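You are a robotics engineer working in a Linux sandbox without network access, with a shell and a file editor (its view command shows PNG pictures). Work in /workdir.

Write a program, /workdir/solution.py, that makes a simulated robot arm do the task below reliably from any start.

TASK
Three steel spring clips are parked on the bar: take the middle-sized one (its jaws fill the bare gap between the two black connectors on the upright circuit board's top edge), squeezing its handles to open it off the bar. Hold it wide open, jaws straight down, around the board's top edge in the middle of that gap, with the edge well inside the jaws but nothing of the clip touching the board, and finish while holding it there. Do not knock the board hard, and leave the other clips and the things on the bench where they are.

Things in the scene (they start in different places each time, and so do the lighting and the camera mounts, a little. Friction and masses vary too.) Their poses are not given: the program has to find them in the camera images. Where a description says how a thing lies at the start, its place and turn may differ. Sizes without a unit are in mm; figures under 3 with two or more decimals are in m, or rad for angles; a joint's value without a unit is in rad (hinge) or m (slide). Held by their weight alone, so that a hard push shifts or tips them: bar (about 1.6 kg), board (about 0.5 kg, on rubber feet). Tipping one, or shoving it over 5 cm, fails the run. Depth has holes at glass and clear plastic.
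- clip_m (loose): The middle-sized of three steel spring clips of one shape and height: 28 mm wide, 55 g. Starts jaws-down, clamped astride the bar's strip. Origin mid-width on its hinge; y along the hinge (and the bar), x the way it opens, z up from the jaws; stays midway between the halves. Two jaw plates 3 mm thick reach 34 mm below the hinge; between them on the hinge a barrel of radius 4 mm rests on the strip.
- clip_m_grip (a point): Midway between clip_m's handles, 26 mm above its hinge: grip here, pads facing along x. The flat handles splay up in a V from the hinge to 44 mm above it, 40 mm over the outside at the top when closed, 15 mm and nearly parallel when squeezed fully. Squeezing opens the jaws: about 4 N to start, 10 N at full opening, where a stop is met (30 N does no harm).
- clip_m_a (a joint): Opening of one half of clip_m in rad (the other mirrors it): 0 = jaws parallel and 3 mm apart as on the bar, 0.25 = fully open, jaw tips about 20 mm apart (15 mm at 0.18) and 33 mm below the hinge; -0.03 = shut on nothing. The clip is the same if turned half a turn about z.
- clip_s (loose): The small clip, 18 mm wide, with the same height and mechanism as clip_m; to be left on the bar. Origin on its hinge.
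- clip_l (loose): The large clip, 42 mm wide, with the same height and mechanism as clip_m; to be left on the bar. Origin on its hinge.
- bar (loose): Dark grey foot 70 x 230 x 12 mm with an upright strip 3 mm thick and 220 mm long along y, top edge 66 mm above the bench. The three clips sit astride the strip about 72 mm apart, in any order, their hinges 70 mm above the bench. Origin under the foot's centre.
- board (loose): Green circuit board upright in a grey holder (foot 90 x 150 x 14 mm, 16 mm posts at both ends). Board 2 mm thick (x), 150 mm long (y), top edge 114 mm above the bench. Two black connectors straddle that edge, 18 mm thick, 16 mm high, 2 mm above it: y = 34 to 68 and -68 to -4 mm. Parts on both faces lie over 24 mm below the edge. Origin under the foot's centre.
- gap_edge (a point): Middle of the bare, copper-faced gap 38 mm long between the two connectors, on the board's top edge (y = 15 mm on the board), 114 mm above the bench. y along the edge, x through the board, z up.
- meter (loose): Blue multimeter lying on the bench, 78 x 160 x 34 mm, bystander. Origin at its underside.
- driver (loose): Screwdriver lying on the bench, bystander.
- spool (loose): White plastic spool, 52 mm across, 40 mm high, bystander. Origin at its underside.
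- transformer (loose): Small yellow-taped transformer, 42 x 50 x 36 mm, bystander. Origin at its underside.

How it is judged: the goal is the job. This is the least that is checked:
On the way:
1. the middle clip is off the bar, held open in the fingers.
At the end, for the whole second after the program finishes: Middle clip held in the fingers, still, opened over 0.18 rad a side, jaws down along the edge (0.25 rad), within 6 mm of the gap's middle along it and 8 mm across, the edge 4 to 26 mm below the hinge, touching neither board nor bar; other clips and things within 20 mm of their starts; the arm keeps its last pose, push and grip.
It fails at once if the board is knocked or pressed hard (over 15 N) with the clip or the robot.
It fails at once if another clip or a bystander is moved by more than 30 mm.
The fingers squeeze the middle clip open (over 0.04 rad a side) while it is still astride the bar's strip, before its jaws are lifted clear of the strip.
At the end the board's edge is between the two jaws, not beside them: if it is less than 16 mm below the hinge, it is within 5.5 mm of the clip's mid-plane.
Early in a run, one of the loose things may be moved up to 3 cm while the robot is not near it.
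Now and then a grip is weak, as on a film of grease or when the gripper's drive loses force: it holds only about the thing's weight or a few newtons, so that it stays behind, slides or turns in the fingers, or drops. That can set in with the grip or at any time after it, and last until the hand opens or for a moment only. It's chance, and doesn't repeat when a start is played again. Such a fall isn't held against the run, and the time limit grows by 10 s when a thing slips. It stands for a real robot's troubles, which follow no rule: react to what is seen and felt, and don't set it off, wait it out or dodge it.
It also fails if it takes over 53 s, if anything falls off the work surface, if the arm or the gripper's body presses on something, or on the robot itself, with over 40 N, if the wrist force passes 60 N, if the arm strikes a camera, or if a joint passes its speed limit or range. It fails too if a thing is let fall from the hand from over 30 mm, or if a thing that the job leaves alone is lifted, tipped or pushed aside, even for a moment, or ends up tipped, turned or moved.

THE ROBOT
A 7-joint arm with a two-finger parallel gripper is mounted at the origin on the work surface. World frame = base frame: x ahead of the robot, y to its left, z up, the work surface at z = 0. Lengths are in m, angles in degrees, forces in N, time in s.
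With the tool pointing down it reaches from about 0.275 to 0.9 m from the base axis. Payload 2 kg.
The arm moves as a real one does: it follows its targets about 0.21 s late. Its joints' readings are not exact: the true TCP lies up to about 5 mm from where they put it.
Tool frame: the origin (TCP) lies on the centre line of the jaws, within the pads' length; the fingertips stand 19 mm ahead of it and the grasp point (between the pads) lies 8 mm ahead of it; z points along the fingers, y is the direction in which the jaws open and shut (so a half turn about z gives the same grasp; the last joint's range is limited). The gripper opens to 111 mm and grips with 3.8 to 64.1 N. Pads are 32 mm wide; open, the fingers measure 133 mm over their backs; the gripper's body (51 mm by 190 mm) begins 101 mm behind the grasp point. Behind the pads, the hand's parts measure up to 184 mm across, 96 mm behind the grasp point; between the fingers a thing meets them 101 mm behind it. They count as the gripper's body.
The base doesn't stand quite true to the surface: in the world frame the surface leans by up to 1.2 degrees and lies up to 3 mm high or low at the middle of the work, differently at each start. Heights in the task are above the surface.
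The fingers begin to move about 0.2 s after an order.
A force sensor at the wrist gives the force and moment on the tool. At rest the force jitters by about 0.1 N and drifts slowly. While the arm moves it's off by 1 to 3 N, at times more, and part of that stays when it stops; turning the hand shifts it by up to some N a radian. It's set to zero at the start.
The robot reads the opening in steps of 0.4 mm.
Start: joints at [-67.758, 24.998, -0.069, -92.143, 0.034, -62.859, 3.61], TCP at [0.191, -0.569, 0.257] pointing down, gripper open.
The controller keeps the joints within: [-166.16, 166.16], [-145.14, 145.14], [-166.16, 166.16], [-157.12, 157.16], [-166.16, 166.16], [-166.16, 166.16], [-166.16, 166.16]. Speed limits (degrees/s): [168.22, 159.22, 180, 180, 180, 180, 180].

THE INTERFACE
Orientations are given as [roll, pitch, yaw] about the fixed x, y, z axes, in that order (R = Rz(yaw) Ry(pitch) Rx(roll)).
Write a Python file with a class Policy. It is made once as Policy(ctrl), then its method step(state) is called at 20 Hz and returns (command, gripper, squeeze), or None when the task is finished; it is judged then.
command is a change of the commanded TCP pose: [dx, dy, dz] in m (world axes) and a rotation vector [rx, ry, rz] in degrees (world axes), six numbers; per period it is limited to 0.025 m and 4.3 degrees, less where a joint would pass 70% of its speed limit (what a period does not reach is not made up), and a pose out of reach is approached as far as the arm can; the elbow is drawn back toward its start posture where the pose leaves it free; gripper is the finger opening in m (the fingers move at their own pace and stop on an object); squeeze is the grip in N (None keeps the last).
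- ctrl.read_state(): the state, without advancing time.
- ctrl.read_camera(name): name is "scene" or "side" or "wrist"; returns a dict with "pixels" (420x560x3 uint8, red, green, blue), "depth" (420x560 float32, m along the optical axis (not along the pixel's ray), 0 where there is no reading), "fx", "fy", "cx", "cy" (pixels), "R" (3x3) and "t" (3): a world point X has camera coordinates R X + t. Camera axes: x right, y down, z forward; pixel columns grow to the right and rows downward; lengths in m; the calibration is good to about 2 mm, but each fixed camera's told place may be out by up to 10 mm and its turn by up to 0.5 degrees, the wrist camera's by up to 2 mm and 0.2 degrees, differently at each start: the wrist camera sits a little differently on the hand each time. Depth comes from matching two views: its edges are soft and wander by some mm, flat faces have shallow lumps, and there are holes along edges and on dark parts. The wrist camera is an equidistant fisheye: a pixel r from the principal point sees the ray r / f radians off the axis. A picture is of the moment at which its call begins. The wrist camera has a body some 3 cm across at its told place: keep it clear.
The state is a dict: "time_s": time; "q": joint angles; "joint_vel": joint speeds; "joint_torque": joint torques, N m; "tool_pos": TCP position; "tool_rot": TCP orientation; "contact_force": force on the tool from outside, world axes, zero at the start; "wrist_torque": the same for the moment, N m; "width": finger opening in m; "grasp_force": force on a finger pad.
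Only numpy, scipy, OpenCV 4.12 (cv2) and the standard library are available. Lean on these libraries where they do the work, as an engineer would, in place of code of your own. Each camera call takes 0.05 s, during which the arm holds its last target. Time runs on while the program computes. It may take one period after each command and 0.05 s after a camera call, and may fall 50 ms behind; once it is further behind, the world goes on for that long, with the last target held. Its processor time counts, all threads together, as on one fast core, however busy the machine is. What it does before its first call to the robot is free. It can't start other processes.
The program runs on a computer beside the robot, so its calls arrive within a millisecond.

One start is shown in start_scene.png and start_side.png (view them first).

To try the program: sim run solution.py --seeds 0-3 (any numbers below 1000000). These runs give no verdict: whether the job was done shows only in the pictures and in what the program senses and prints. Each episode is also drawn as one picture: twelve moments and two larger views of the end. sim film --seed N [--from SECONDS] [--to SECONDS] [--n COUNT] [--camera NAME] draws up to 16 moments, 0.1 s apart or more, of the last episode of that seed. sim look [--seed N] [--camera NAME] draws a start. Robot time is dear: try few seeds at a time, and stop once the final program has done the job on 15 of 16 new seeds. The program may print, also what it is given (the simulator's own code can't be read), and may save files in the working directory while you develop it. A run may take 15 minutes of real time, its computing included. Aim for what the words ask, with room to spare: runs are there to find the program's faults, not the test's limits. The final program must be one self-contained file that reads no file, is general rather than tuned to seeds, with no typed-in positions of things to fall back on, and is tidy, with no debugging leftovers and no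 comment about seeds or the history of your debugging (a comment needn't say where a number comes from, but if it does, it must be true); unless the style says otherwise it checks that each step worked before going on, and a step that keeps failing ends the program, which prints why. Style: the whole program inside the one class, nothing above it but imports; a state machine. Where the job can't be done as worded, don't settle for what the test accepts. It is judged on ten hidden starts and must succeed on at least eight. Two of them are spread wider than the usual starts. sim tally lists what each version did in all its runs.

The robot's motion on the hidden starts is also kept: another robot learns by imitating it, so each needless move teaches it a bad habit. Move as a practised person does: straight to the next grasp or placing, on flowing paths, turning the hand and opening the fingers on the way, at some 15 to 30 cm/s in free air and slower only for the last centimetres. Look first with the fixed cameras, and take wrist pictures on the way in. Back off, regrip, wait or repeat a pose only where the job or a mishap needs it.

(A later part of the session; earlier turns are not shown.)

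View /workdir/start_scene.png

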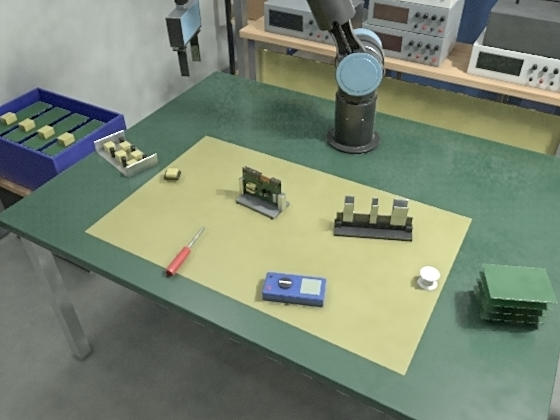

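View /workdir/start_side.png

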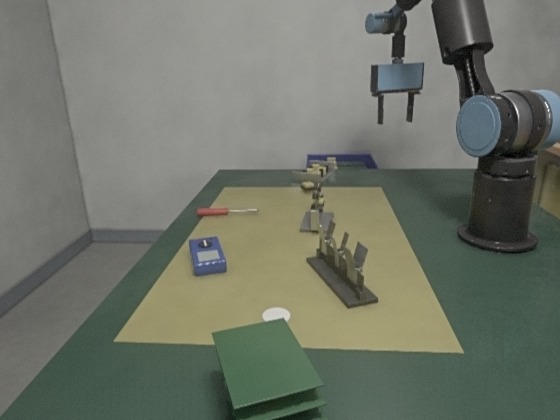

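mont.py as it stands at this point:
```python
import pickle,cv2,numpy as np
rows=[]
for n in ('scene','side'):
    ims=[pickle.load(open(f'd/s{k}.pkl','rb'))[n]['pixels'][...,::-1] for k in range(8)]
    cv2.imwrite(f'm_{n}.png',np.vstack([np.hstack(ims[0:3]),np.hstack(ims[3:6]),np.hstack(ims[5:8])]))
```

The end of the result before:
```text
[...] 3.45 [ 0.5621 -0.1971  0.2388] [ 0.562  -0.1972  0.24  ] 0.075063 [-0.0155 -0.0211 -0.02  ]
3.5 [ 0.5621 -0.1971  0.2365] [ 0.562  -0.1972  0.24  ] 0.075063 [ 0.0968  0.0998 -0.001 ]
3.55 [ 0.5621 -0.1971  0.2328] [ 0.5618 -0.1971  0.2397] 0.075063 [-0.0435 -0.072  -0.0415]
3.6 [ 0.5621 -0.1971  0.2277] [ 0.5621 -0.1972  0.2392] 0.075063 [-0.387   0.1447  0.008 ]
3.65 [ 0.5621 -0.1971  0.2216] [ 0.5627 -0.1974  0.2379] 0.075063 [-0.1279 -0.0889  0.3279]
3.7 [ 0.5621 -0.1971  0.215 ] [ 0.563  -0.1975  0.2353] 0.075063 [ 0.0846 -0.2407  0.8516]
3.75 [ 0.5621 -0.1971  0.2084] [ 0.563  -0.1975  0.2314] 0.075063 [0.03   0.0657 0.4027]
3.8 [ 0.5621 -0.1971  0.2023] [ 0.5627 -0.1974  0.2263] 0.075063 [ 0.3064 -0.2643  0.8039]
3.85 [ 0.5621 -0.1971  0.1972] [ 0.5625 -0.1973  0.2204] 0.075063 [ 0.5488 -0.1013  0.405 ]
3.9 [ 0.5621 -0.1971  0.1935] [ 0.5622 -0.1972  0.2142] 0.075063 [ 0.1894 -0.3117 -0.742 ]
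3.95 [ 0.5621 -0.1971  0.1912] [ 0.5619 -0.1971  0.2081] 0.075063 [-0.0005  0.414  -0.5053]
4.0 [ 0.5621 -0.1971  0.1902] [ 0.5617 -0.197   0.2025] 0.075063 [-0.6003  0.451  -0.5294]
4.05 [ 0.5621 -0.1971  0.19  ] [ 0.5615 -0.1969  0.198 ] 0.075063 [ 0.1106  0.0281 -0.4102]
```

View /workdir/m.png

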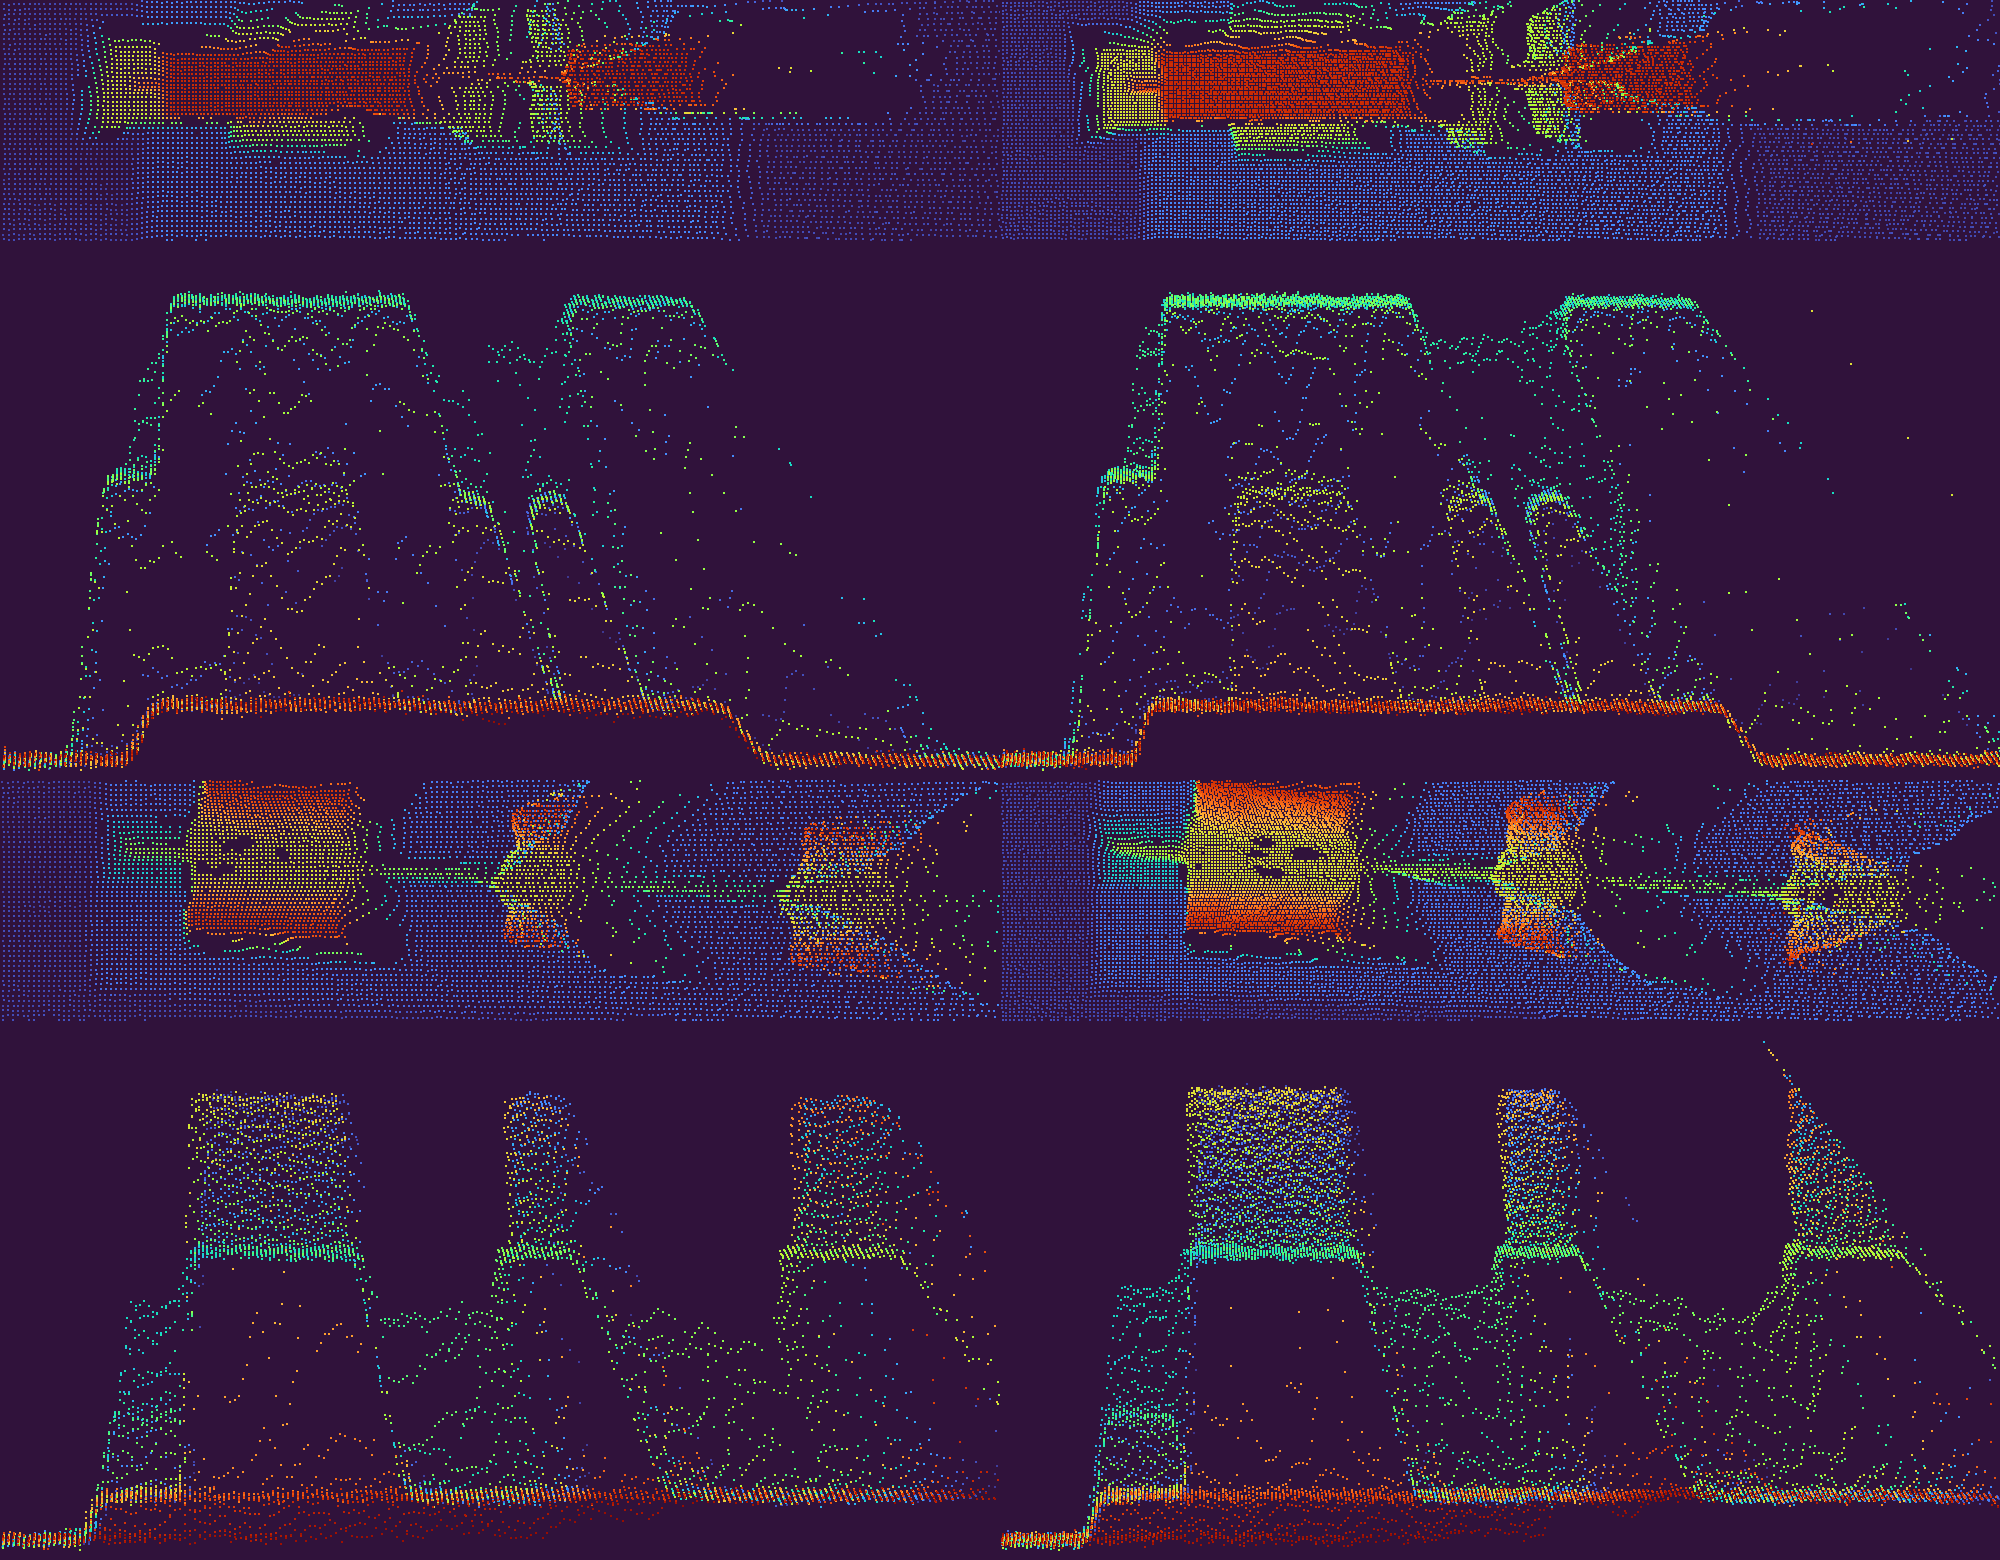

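```bash
cd /workdir; cat > per.py <<'E'
import itertools
import cv2
import numpy as np
from scipy.optimize import least_squares
from scipy.spatial.transform import Rotation


class Per:
    CLIP_WIDTHS = (0.018, 0.028, 0.042)
    CLIP_PITCH = 0.072
    HINGE_HEIGHT = 0.070
    EDGE_HEIGHT = 0.114
    CONNECTORS = ((-0.068, -0.004), (0.034, 0.068))
    GAP_MIDDLE = 0.015
    BAR_FOOT = (0.070, 0.230, 0.012)
    BOARD_FOOT = (0.090, 0.150, 0.014)

    def __init__(self):
        self.rays = {}

    def cloud(self, cam, stride):
        key = cam["name"]
        if key not in self.rays:
            v, u = np.indices(cam["depth"].shape)
            x, y = (u - cam["cx"]) / cam["fx"], (v - cam["cy"]) / cam["fy"]
            r = np.hypot(x, y) + 1e-9
            k = np.tan(r) / r if key == "wrist" else 1.0
            self.rays[key] = np.dstack([x * k, y * k, np.ones_like(x)]).astype(np.float32)
        depth = cam["depth"][::stride, ::stride]
        pts = self.rays[key][::stride, ::stride][depth > 0] * depth[depth > 0, None]
        return (pts - cam["t"]) @ cam["R"]

    @staticmethod
    def depth_gap(cam, pts):
        c = pts @ cam["R"].T + cam["t"]
        rho = np.hypot(c[..., 0], c[..., 1]) + 1e-9
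        k = np.arctan2(rho, c[..., 2]) / rho if cam["name"] == "wrist" else 1 / c[..., 2]
        u = (cam["cx"] + cam["fx"] * k * c[..., 0]).astype(np.float32)
        v = (cam["cy"] + cam["fy"] * k * c[..., 1]).astype(np.float32)
        depth = cv2.remap(cam["depth"], u, v, cv2.INTER_NEAREST)
        return np.where(depth > 0, depth - c[..., 2], -1.0)

    def evidence(self, cam, pts, tol):
        gap = self.depth_gap(cam, pts)
        return (np.abs(gap) <= tol).astype(np.float32) - (gap > tol)

    @staticmethod
    def bench_plane(pts):
        keep = np.abs(pts[:, 2]) < 0.04
        design = np.c_[pts[:, :2], np.ones(len(pts))]
        for tol in (0.015, 0.008, 0.005, 0.004):
            plane = np.linalg.lstsq(design[keep], pts[keep, 2], rcond=None)[0]
            keep = np.abs(pts[:, 2] - design @ plane) < tol
        return plane

    @staticmethod
    def frame(plane, xy, heading):
        z = np.array([-plane[0], -plane[1], 1.0]); z /= np.linalg.norm(z)
        x = np.cross([np.cos(heading), np.sin(heading), 0.0], z); x /= np.linalg.norm(x)
        T = np.eye(4)
        T[:3] = np.c_[x, np.cross(z, x), z, [*xy, plane @ [*xy, 1.0]]]
        return T

    @staticmethod
    def shifted(T, x=0.0, y=0.0, z=0.0, turn=0.0):
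        S = np.eye(4)
        S[:3] = np.c_[Rotation.from_rotvec([0, 0, turn]).as_matrix(), [x, y, z]]
        return T @ S

    @staticmethod
    def heading(T):
        return np.arctan2(T[1, 1], T[0, 1])

    @staticmethod
    def to_world(T, x, y, z):
        return np.stack(np.broadcast_arrays(x, y, z), -1) @ T[:3, :3].T + T[:3, 3]

    @staticmethod
    def to_local(T, pts):
        return (pts - T[:3, 3]) @ T[:3, :3]

    @staticmethod
    def span(half, cell):
        n = round(half / cell)
        return np.arange(-n, n + 1) * cell

    @staticmethod
    def inside(v, lo, hi, soft):
        return np.clip(np.minimum(v - lo, hi - v) / soft + 0.5, 0, 1)

    # fixed cameras
    def upright_sheets(self, cam):
        pts = self.cloud(cam, 1)
        reach = np.hypot(pts[:, 0], pts[:, 1])
        pts = pts[(pts[:, 0] > 0.15) & (reach > 0.25) & (reach < 0.9) & (np.abs(pts[:, 1]) < 0.52) & (np.abs(pts[:, 2]) < 0.16)]
        plane = self.bench_plane(pts[::11])
        h = pts[:, 2] - pts[:, :2] @ plane[:2] - plane[2]
        xy = pts[(h > 0.045) & (h < 0.125), :2]
        sheets = []
        while len(sheets) < 4 and len(xy) > 60:
            best = (0,)
            for heading in np.radians(np.arange(0, 180, 4)):
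                axes = np.array([[np.cos(heading), np.sin(heading)], [-np.sin(heading), np.cos(heading)]])
                cells = xy @ axes.T / 0.005
                low = cells.min(0)
                ij = (cells - low).astype(int)
                shape = ij.max(0) + 1
                votes = np.bincount(ij[:, 0] * shape[1] + ij[:, 1], minlength=shape.prod()).reshape(shape).astype(np.float32)
                _, count, _, (j, i) = cv2.minMaxLoc(cv2.boxFilter(votes, -1, (3, 31), normalize=False, borderType=cv2.BORDER_CONSTANT))
                if count > best[0]:
                    best = (count, axes, (low + [i + 0.5, j + 0.5]) * 0.005 @ axes)
            _, axes, centre = best
            along, across = ((xy - centre) @ axes.T).T
            own = (np.abs(along) < 0.10) & (np.abs(across) < 0.015)
            vx, vy, x0, y0 = cv2.fitLine(xy[own].astype(np.float32), cv2.DIST_L1, 0, 0.001, 0.001).ravel()
            sheets.append(self.frame(plane, (x0, y0), np.arctan2(vy, vx)))
            xy = xy[(np.abs(along) > 0.10) | (np.abs(across) > 0.03)]
        return sheets

    def outlines(self):
        y, z = np.meshgrid(self.span(0.126, 0.003), np.arange(0.030, 0.135, 0.003))
        box = lambda lo, hi, top: self.inside(y, lo, hi, 0.004) * self.inside(z, 0, top, 0.004)
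        out = {"bar": [], "board": []}
        for order in itertools.permutations(self.CLIP_WIDTHS):
            at = np.array([-1, 0, 1]) * self.CLIP_PITCH
            shape = np.max([box(-0.11, 0.11, 0.066)] + [box(c - w / 2, c + w / 2, 0.114) for c, w in zip(at, order)], 0)
            out["bar"].append((at[order.index(self.CLIP_WIDTHS[1])], (2 * shape - 1).astype(np.float32)))
        for side in (1, -1):
            shape = np.max([box(-0.075, 0.075, 0.110), box(-0.083, 0.083, 0.07)] + [box(*sorted((side * a, side * b)), 0.122) for a, b in self.CONNECTORS], 0)
            out["board"].append((side * self.GAP_MIDDLE, ((2 * shape - 1) * (np.abs(y) < 0.1)).astype(np.float32)))
        return out

    def survey(self, cam):
        found = []
        ys = self.span(0.21, 0.003)
        y, z = np.meshgrid(ys, np.arange(0.030, 0.135, 0.003))
        for k, T in enumerate(self.upright_sheets(cam)):
            gap = self.depth_gap(cam, self.to_world(T, 0.0, y, z))
            ev = np.where(gap < -0.05, 0, np.clip((0.05 - gap) / 0.025, -1, 1)).astype(np.float32)
            self.dbg.append(ev)
            for name, shapes in self.outlines().items():
                for mark, shape in shapes:
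                    score = cv2.matchTemplate(ev, shape, cv2.TM_CCORR)[0] / np.abs(shape).sum()
                    at = ys[score.argmax() + shape.shape[1] // 2]
                    found.append((score.max(), name, k, mark, self.shifted(T, y=at)))
        return found

    # wrist
    def match(self, cam, T, height, shape, half, reach, cell, turns):
        """best placing of a flat shape"""
        xs, ys = self.span(half[0] + reach, cell), self.span(half[1] + reach, cell)
        ev = self.evidence(cam, self.to_world(T, *np.meshgrid(xs, ys), height), 0.005)
        ev = cv2.GaussianBlur(ev, (0, 0), 1.5)
        x, y = np.meshgrid(self.span(half[0], cell), self.span(half[1], cell))
        fits = []
        for a in turns:
            pattern = shape(x * np.cos(a) + y * np.sin(a), y * np.cos(a) - x * np.sin(a)).astype(np.float32)
            _, score, _, (j, i) = cv2.minMaxLoc(cv2.matchTemplate(ev, pattern, cv2.TM_CCORR) / np.abs(pattern).sum())
            fits.append((score, xs[j + x.shape[1] // 2], ys[i + x.shape[0] // 2], a))
        score, dx, dy, a = max(fits)
        return score, self.shifted(T, dx, dy, turn=a)

    def find_foot(self, cam, prior, size):
        pts = self.cloud(cam, 4)
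        plane = self.bench_plane(pts[np.linalg.norm(pts[:, :2] - prior[:2, 3], axis=1) < 0.25])
        T = self.frame(plane, prior[:2, 3], self.heading(prior))
        w, l = size[0] / 2, size[1] / 2
        def shape(x, y):
            box = lambda m: self.inside(x, -w - m, w + m, 0.003) * self.inside(y, -l - m, l + m, 0.003)
            return 2 * box(0) - box(0.012) - box(-0.018)
        _, T = self.match(cam, T, size[2], shape, (w + 0.03, l + 0.02), 0.054, 0.003, np.radians(np.arange(-15, 16, 3)))
        return self.match(cam, T, size[2], shape, (w + 0.018, l + 0.015), 0.0045, 0.0015, np.radians(np.arange(-2, 2.1, 0.5)))

    def find_gap(self, cam, T):
        fits = []
        for side in (0, np.pi):
            def shape(x, y):
                tops = self.inside(x, -0.009, 0.009, 0.001) * sum(self.inside(y, a, b, 0.001) for a, b in self.CONNECTORS)
                return (2 * tops - 1) * np.where(np.abs(x) < 0.003, tops, 1)
            fits.append(self.match(cam, self.shifted(T, turn=side), 0.116, shape, (0.014, 0.075), 0.006, 0.0005, [0.0]))
        fits.sort(key=lambda f: -f[0])
        return fits[0][0], fits[1][0], self.shifted(fits[0][1], y=self.GAP_MIDDLE)

    def find_clip(self, cam, T):
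        p = self.to_local(T, self.cloud(cam, 2))
        p[:, 2] -= self.HINGE_HEIGHT
        p = p[(np.abs(p[:, 0]) < 0.025) & (np.abs(p[:, 1]) < 0.11) & (p[:, 2] > 0.014) & (p[:, 2] < 0.038)]
        fit = least_squares(lambda v: np.abs(p[:, 0] - v[0]) - v[1] - v[2] * p[:, 2], [0, 0.0, 0.38], loss="cauchy", f_scale=0.001, x_scale=[1, 1, 30]).x
        T = self.shifted(T, x=fit[0])
        ys = self.span(0.115, 0.0005)
        z = np.tile(np.linspace(0.016, 0.036, 8), 2)[:, None]
        x = (fit[1] + fit[2] * z) * np.repeat([-1, 1], 8)[:, None]
        ev = self.evidence(cam, self.to_world(T, x, ys, z + self.HINGE_HEIGHT), 0.008).mean(0)
        self.dbg = ev
        y = self.span(0.030, 0.0005)
        table = []
        for slot in (-1, 0, 1):
            near = np.abs(ys - slot * self.CLIP_PITCH) < 0.014
            row = []
            for w in self.CLIP_WIDTHS:
                score = np.convolve(ev, 2 * self.inside(y, -w / 2, w / 2, 0.004) - 1, "same")[near] * 0.0005
                row.append((score.max(), ys[near][score.argmax()]))
            table.append(row)
        table = np.array(table)
        totals = [max(table[[0, 1, 2], o, 0].sum() for o in itertools.permutations(range(3)) if o[slot] == 1) for slot in range(3)]
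        slot = np.argmax(totals)
        return np.sort(totals)[-1] - np.sort(totals)[-2], table[slot, 1], fit, self.shifted(T, y=table[slot, 1, 1])
E
cat > t1.py <<'E'
from per import *
import pickle,time
cv2.setNumThreads(1)
np.set_printoptions(precision=4,suppress=True,linewidth=160)
P=Per();rows=[]
for k in range(8):
    d=pickle.load(open(f'd/s{k}.pkl','rb'));P.dbg=[]
    for n in('scene','side'):
        t=time.time();f=P.survey(dict(d[n],name=n));print(k,n,round(time.time()-t,3))
        for nm in('bar','board'):
            g=sorted([x for x in f if x[1]==nm],key=lambda x:-x[0])
            o=[x for x in g if x[2]!=g[0][2]][0];m=[x for x in g if x[3]!=g[0][3]][0]
            print('   ',nm,'%.3f other mark %.3f other sheet %.3f'%(g[0][0],m[0],o[0]),g[0][2],g[0][4][:2,3],np.degrees(P.heading(g[0][4])).round()%180,P.shifted(g[0][4],y=g[0][3])[:2,3])
        P.dbg+=[P.dbg[0]*0]*(-len(P.dbg)%4)
    rows.append(np.hstack([e[::-1] for e in P.dbg]))
cv2.imwrite('m.png',cv2.resize((np.vstack(rows)*127+127).astype(np.uint8),None,fx=1.75,fy=1.75))
log,pics=pickle.load(open('ex0.pkl','rb'))
for tag,st,c in pics[2:]:
    c['name']='wrist';t=time.time()
    if st['time_s']<7.5:
        s,T=P.find_foot(c,P.frame(np.zeros(3),(.562,-.197),np.radians(106)),P.BOARD_FOOT);a,b,G=P.find_gap(c,T)
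        print('board',round(s,2),T[:3,3],np.degrees(P.heading(T)).round(1),round(a,2),round(b,2),G[:3,3],round(time.time()-t,3))
    else:
        s,T=P.find_foot(c,P.frame(np.zeros(3),(.486,.188),np.radians(56)),P.BAR_FOOT);a,b,f,G=P.find_clip(c,T)
        print('bar',round(s,2),T[:3,3],np.degrees(P.heading(T)).round(1),round(a,4),b,f,G[:3,3],round(time.time()-t,3))
E
OMP_NUM_THREADS=1 python3 t1.py
```

View /workdir/m.png

```text
0 scene 0.175
    bar 0.605 other mark 0.594 other sheet 0.517 1 [0.4947 0.2013] 56.0 [0.5345 0.2613]
    board 0.800 other mark 0.791 other sheet 0.467 0 [ 0.5624 -0.1971] 107.0 [ 0.5579 -0.1828]
0 side 0.174
    bar 0.540 other mark 0.533 other sheet 0.468 0 [0.5042 0.1995] 60.0 [0.5404 0.2618]
    board 0.561 other mark 0.553 other sheet 0.458 1 [ 0.569 -0.174] 103.0 [ 0.5656 -0.1594]
1 scene 0.141
    bar 0.787 other mark 0.759 other sheet 0.611 1 [ 0.5975 -0.1739] 117.0 [ 0.5975 -0.1739]
    board 0.798 other mark 0.777 other sheet 0.500 0 [0.615  0.2407] 84.0 [0.6164 0.2557]
1 side 0.08
    bar 0.473 other mark 0.461 other sheet 0.361 1 [ 0.5772 -0.1585] 116.0 [ 0.5453 -0.094 ]
    board 0.597 other mark 0.586 other sheet 0.474 0 [0.6014 0.2342] 84.0 [0.6029 0.2491]
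2 scene 0.086
    bar 0.595 other mark 0.585 other sheet 0.441 1 [0.5894 0.1781] 67.0 [0.5614 0.1118]
    board 0.646 other mark 0.624 other sheet 0.514 0 [ 0.5709 -0.0689] 60.0 [ 0.5783 -0.0559]
2 side 0.08
    bar 0.517 other mark 0.502 other sheet 0.439 0 [0.6009 0.1816] 65.0 [0.5702 0.1164]
    board 0.541 other mark 0.529 other sheet 0.507 1 [ 0.5647 -0.0897] 62.0 [ 0.5718 -0.0765]
3 scene 0.083
    bar 0.717 other mark 0.694 other sheet 0.484 1 [ 0.5225 -0.1284] 95.0 [ 0.5163 -0.0567]
    board 0.761 other mark 0.739 other sheet 0.582 0 [0.5421 0.2581] 68.0 [0.5476 0.272 ]
3 side 0.064
    bar 0.487 other mark 0.477 other sheet 0.228 0 [0.5378 0.271 ] 69.0 [0.5633 0.3383]
    board 0.694 other mark 0.661 other sheet 0.251 0 [0.5431 0.285 ] 69.0 [0.5484 0.299 ]
4 scene 0.082
    bar 0.651 other mark 0.633 other sheet 0.569 1 [0.4953 0.2455] 65.0 [0.526  0.3106]
    board 0.705 other mark 0.679 other sheet 0.510 0 [ 0.4564 -0.2197] 72.0 [ 0.4611 -0.2055]
4 side 0.102
    bar 0.530 other mark 0.523 other sheet 0.466 0 [0.5102 0.2579] 64.0 [0.5422 0.3223]
    board 0.531 other mark 0.528 other sheet 0.478 1 [ 0.4653 -0.2108] 70.0 [ 0.4705 -0.1967]
5 scene 0.085
    bar 0.604 other mark 0.589 other sheet 0.469 1 [ 0.3888 -0.1683] 78.0 [ 0.3743 -0.2388]
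    board 0.711 other mark 0.696 other sheet 0.553 0 [0.6285 0.1572] 64.0 [0.6349 0.1708]
5 side 0.099
    bar 0.527 other mark 0.512 other sheet 0.345 0 [0.6191 0.1597] 61.0 [0.6542 0.2226]
    board 0.762 other mark 0.749 other sheet 0.261 0 [0.625  0.1702] 61.0 [0.6323 0.1833]
6 scene 0.093
    bar 0.724 other mark 0.713 other sheet 0.496 1 [0.5035 0.1328] 84.0 [0.5109 0.2045]
    board 0.773 other mark 0.754 other sheet 0.451 0 [ 0.4836 -0.097 ] 83.0 [ 0.4854 -0.0822]
6 side 0.059
    bar 0.302 other mark 0.300 other sheet 0.293 0 [0.5008 0.2195] 82.0 [0.5008 0.2195]
    board 0.345 other mark 0.337 other sheet 0.309 1 [ 0.4582 -0.0742] 74.0 [ 0.4541 -0.0886]
7 scene 0.092
    bar 0.572 other mark 0.567 other sheet 0.518 1 [ 0.4062 -0.1992] 68.0 [ 0.4329 -0.1323]
    board 0.834 other mark 0.809 other sheet 0.475 0 [0.5235 0.3229] 108.0 [0.5187 0.3371]
7 side 0.077
    bar 0.392 other mark 0.391 other sheet 0.384 1 [ 0.4265 -0.1975] 72.0 [ 0.4045 -0.2661]
    board 0.571 other mark 0.554 other sheet 0.386 0 [0.5346 0.3399] 111.0 [0.5292 0.3539]
board 0.43 [ 0.5752 -0.1995  0.0093] 106.0 0.43 0.27 [ 0.566  -0.1855  0.0094] 0.11
board 0.58 [ 0.5754 -0.1947  0.0082] 104.0 0.45 0.26 [ 0.5699 -0.1791  0.0084] 0.042
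board 0.73 [ 0.575  -0.1933  0.0077] 105.0 0.73 0.46 [ 0.5706 -0.1789  0.0079] 0.04
board 0.75 [ 0.5781 -0.2096  0.0074] 104.5 0.74 0.49 [ 0.5738 -0.1952  0.0076] 0.051
board 0.73 [ 0.5766 -0.21    0.007 ] 105.0 0.79 0.5 [ 0.5732 -0.1953  0.0072] 0.055
board 0.72 [ 0.5766 -0.21    0.0067] 104.5 0.82 0.49 [ 0.5736 -0.1963  0.0069] 0.057
board 0.72 [ 0.5771 -0.2114  0.0066] 104.5 0.8 0.5 [ 0.5735 -0.1958  0.0068] 0.054
board 0.74 [ 0.5762 -0.2085  0.0063] 104.5 0.8 0.49 [ 0.5731 -0.1944  0.0065] 0.053
board 0.55 [ 0.5764 -0.2038  0.0057] 106.0 0.39 0.22 [ 0.5726 -0.1903  0.0059] 0.057
bar 0.66 [0.4977 0.1946 0.0116] 60.0 0.0079 [0.0277 0.07  ] [0.     0.0045 0.3122] [0.5327 0.2552 0.0128] 0.063
bar 0.66 [0.4972 0.1966 0.0115] 60.0 0.0232 [0.048  0.0725] [0.0006 0.0048 0.2818] [0.534  0.2591 0.0126] 0.045
bar 0.66 [0.4972 0.1966 0.0114] 60.0 0.0242 [0.0502 0.073 ] [0.0007 0.0048 0.2807] [0.5342 0.2595 0.0126] 0.046
bar 0.66 [0.4972 0.1966 0.0111] 59.5 0.0188 [0.0462 0.0715] [0.0012 0.0043 0.2952] [0.5345 0.2576 0.0122] 0.048
bar 0.66 [0.4977 0.1946 0.0108] 59.5 0.0124 [0.0284 0.0725] [-0.0003  0.0048  0.284 ] [0.5342 0.2572 0.012 ] 0.047
```

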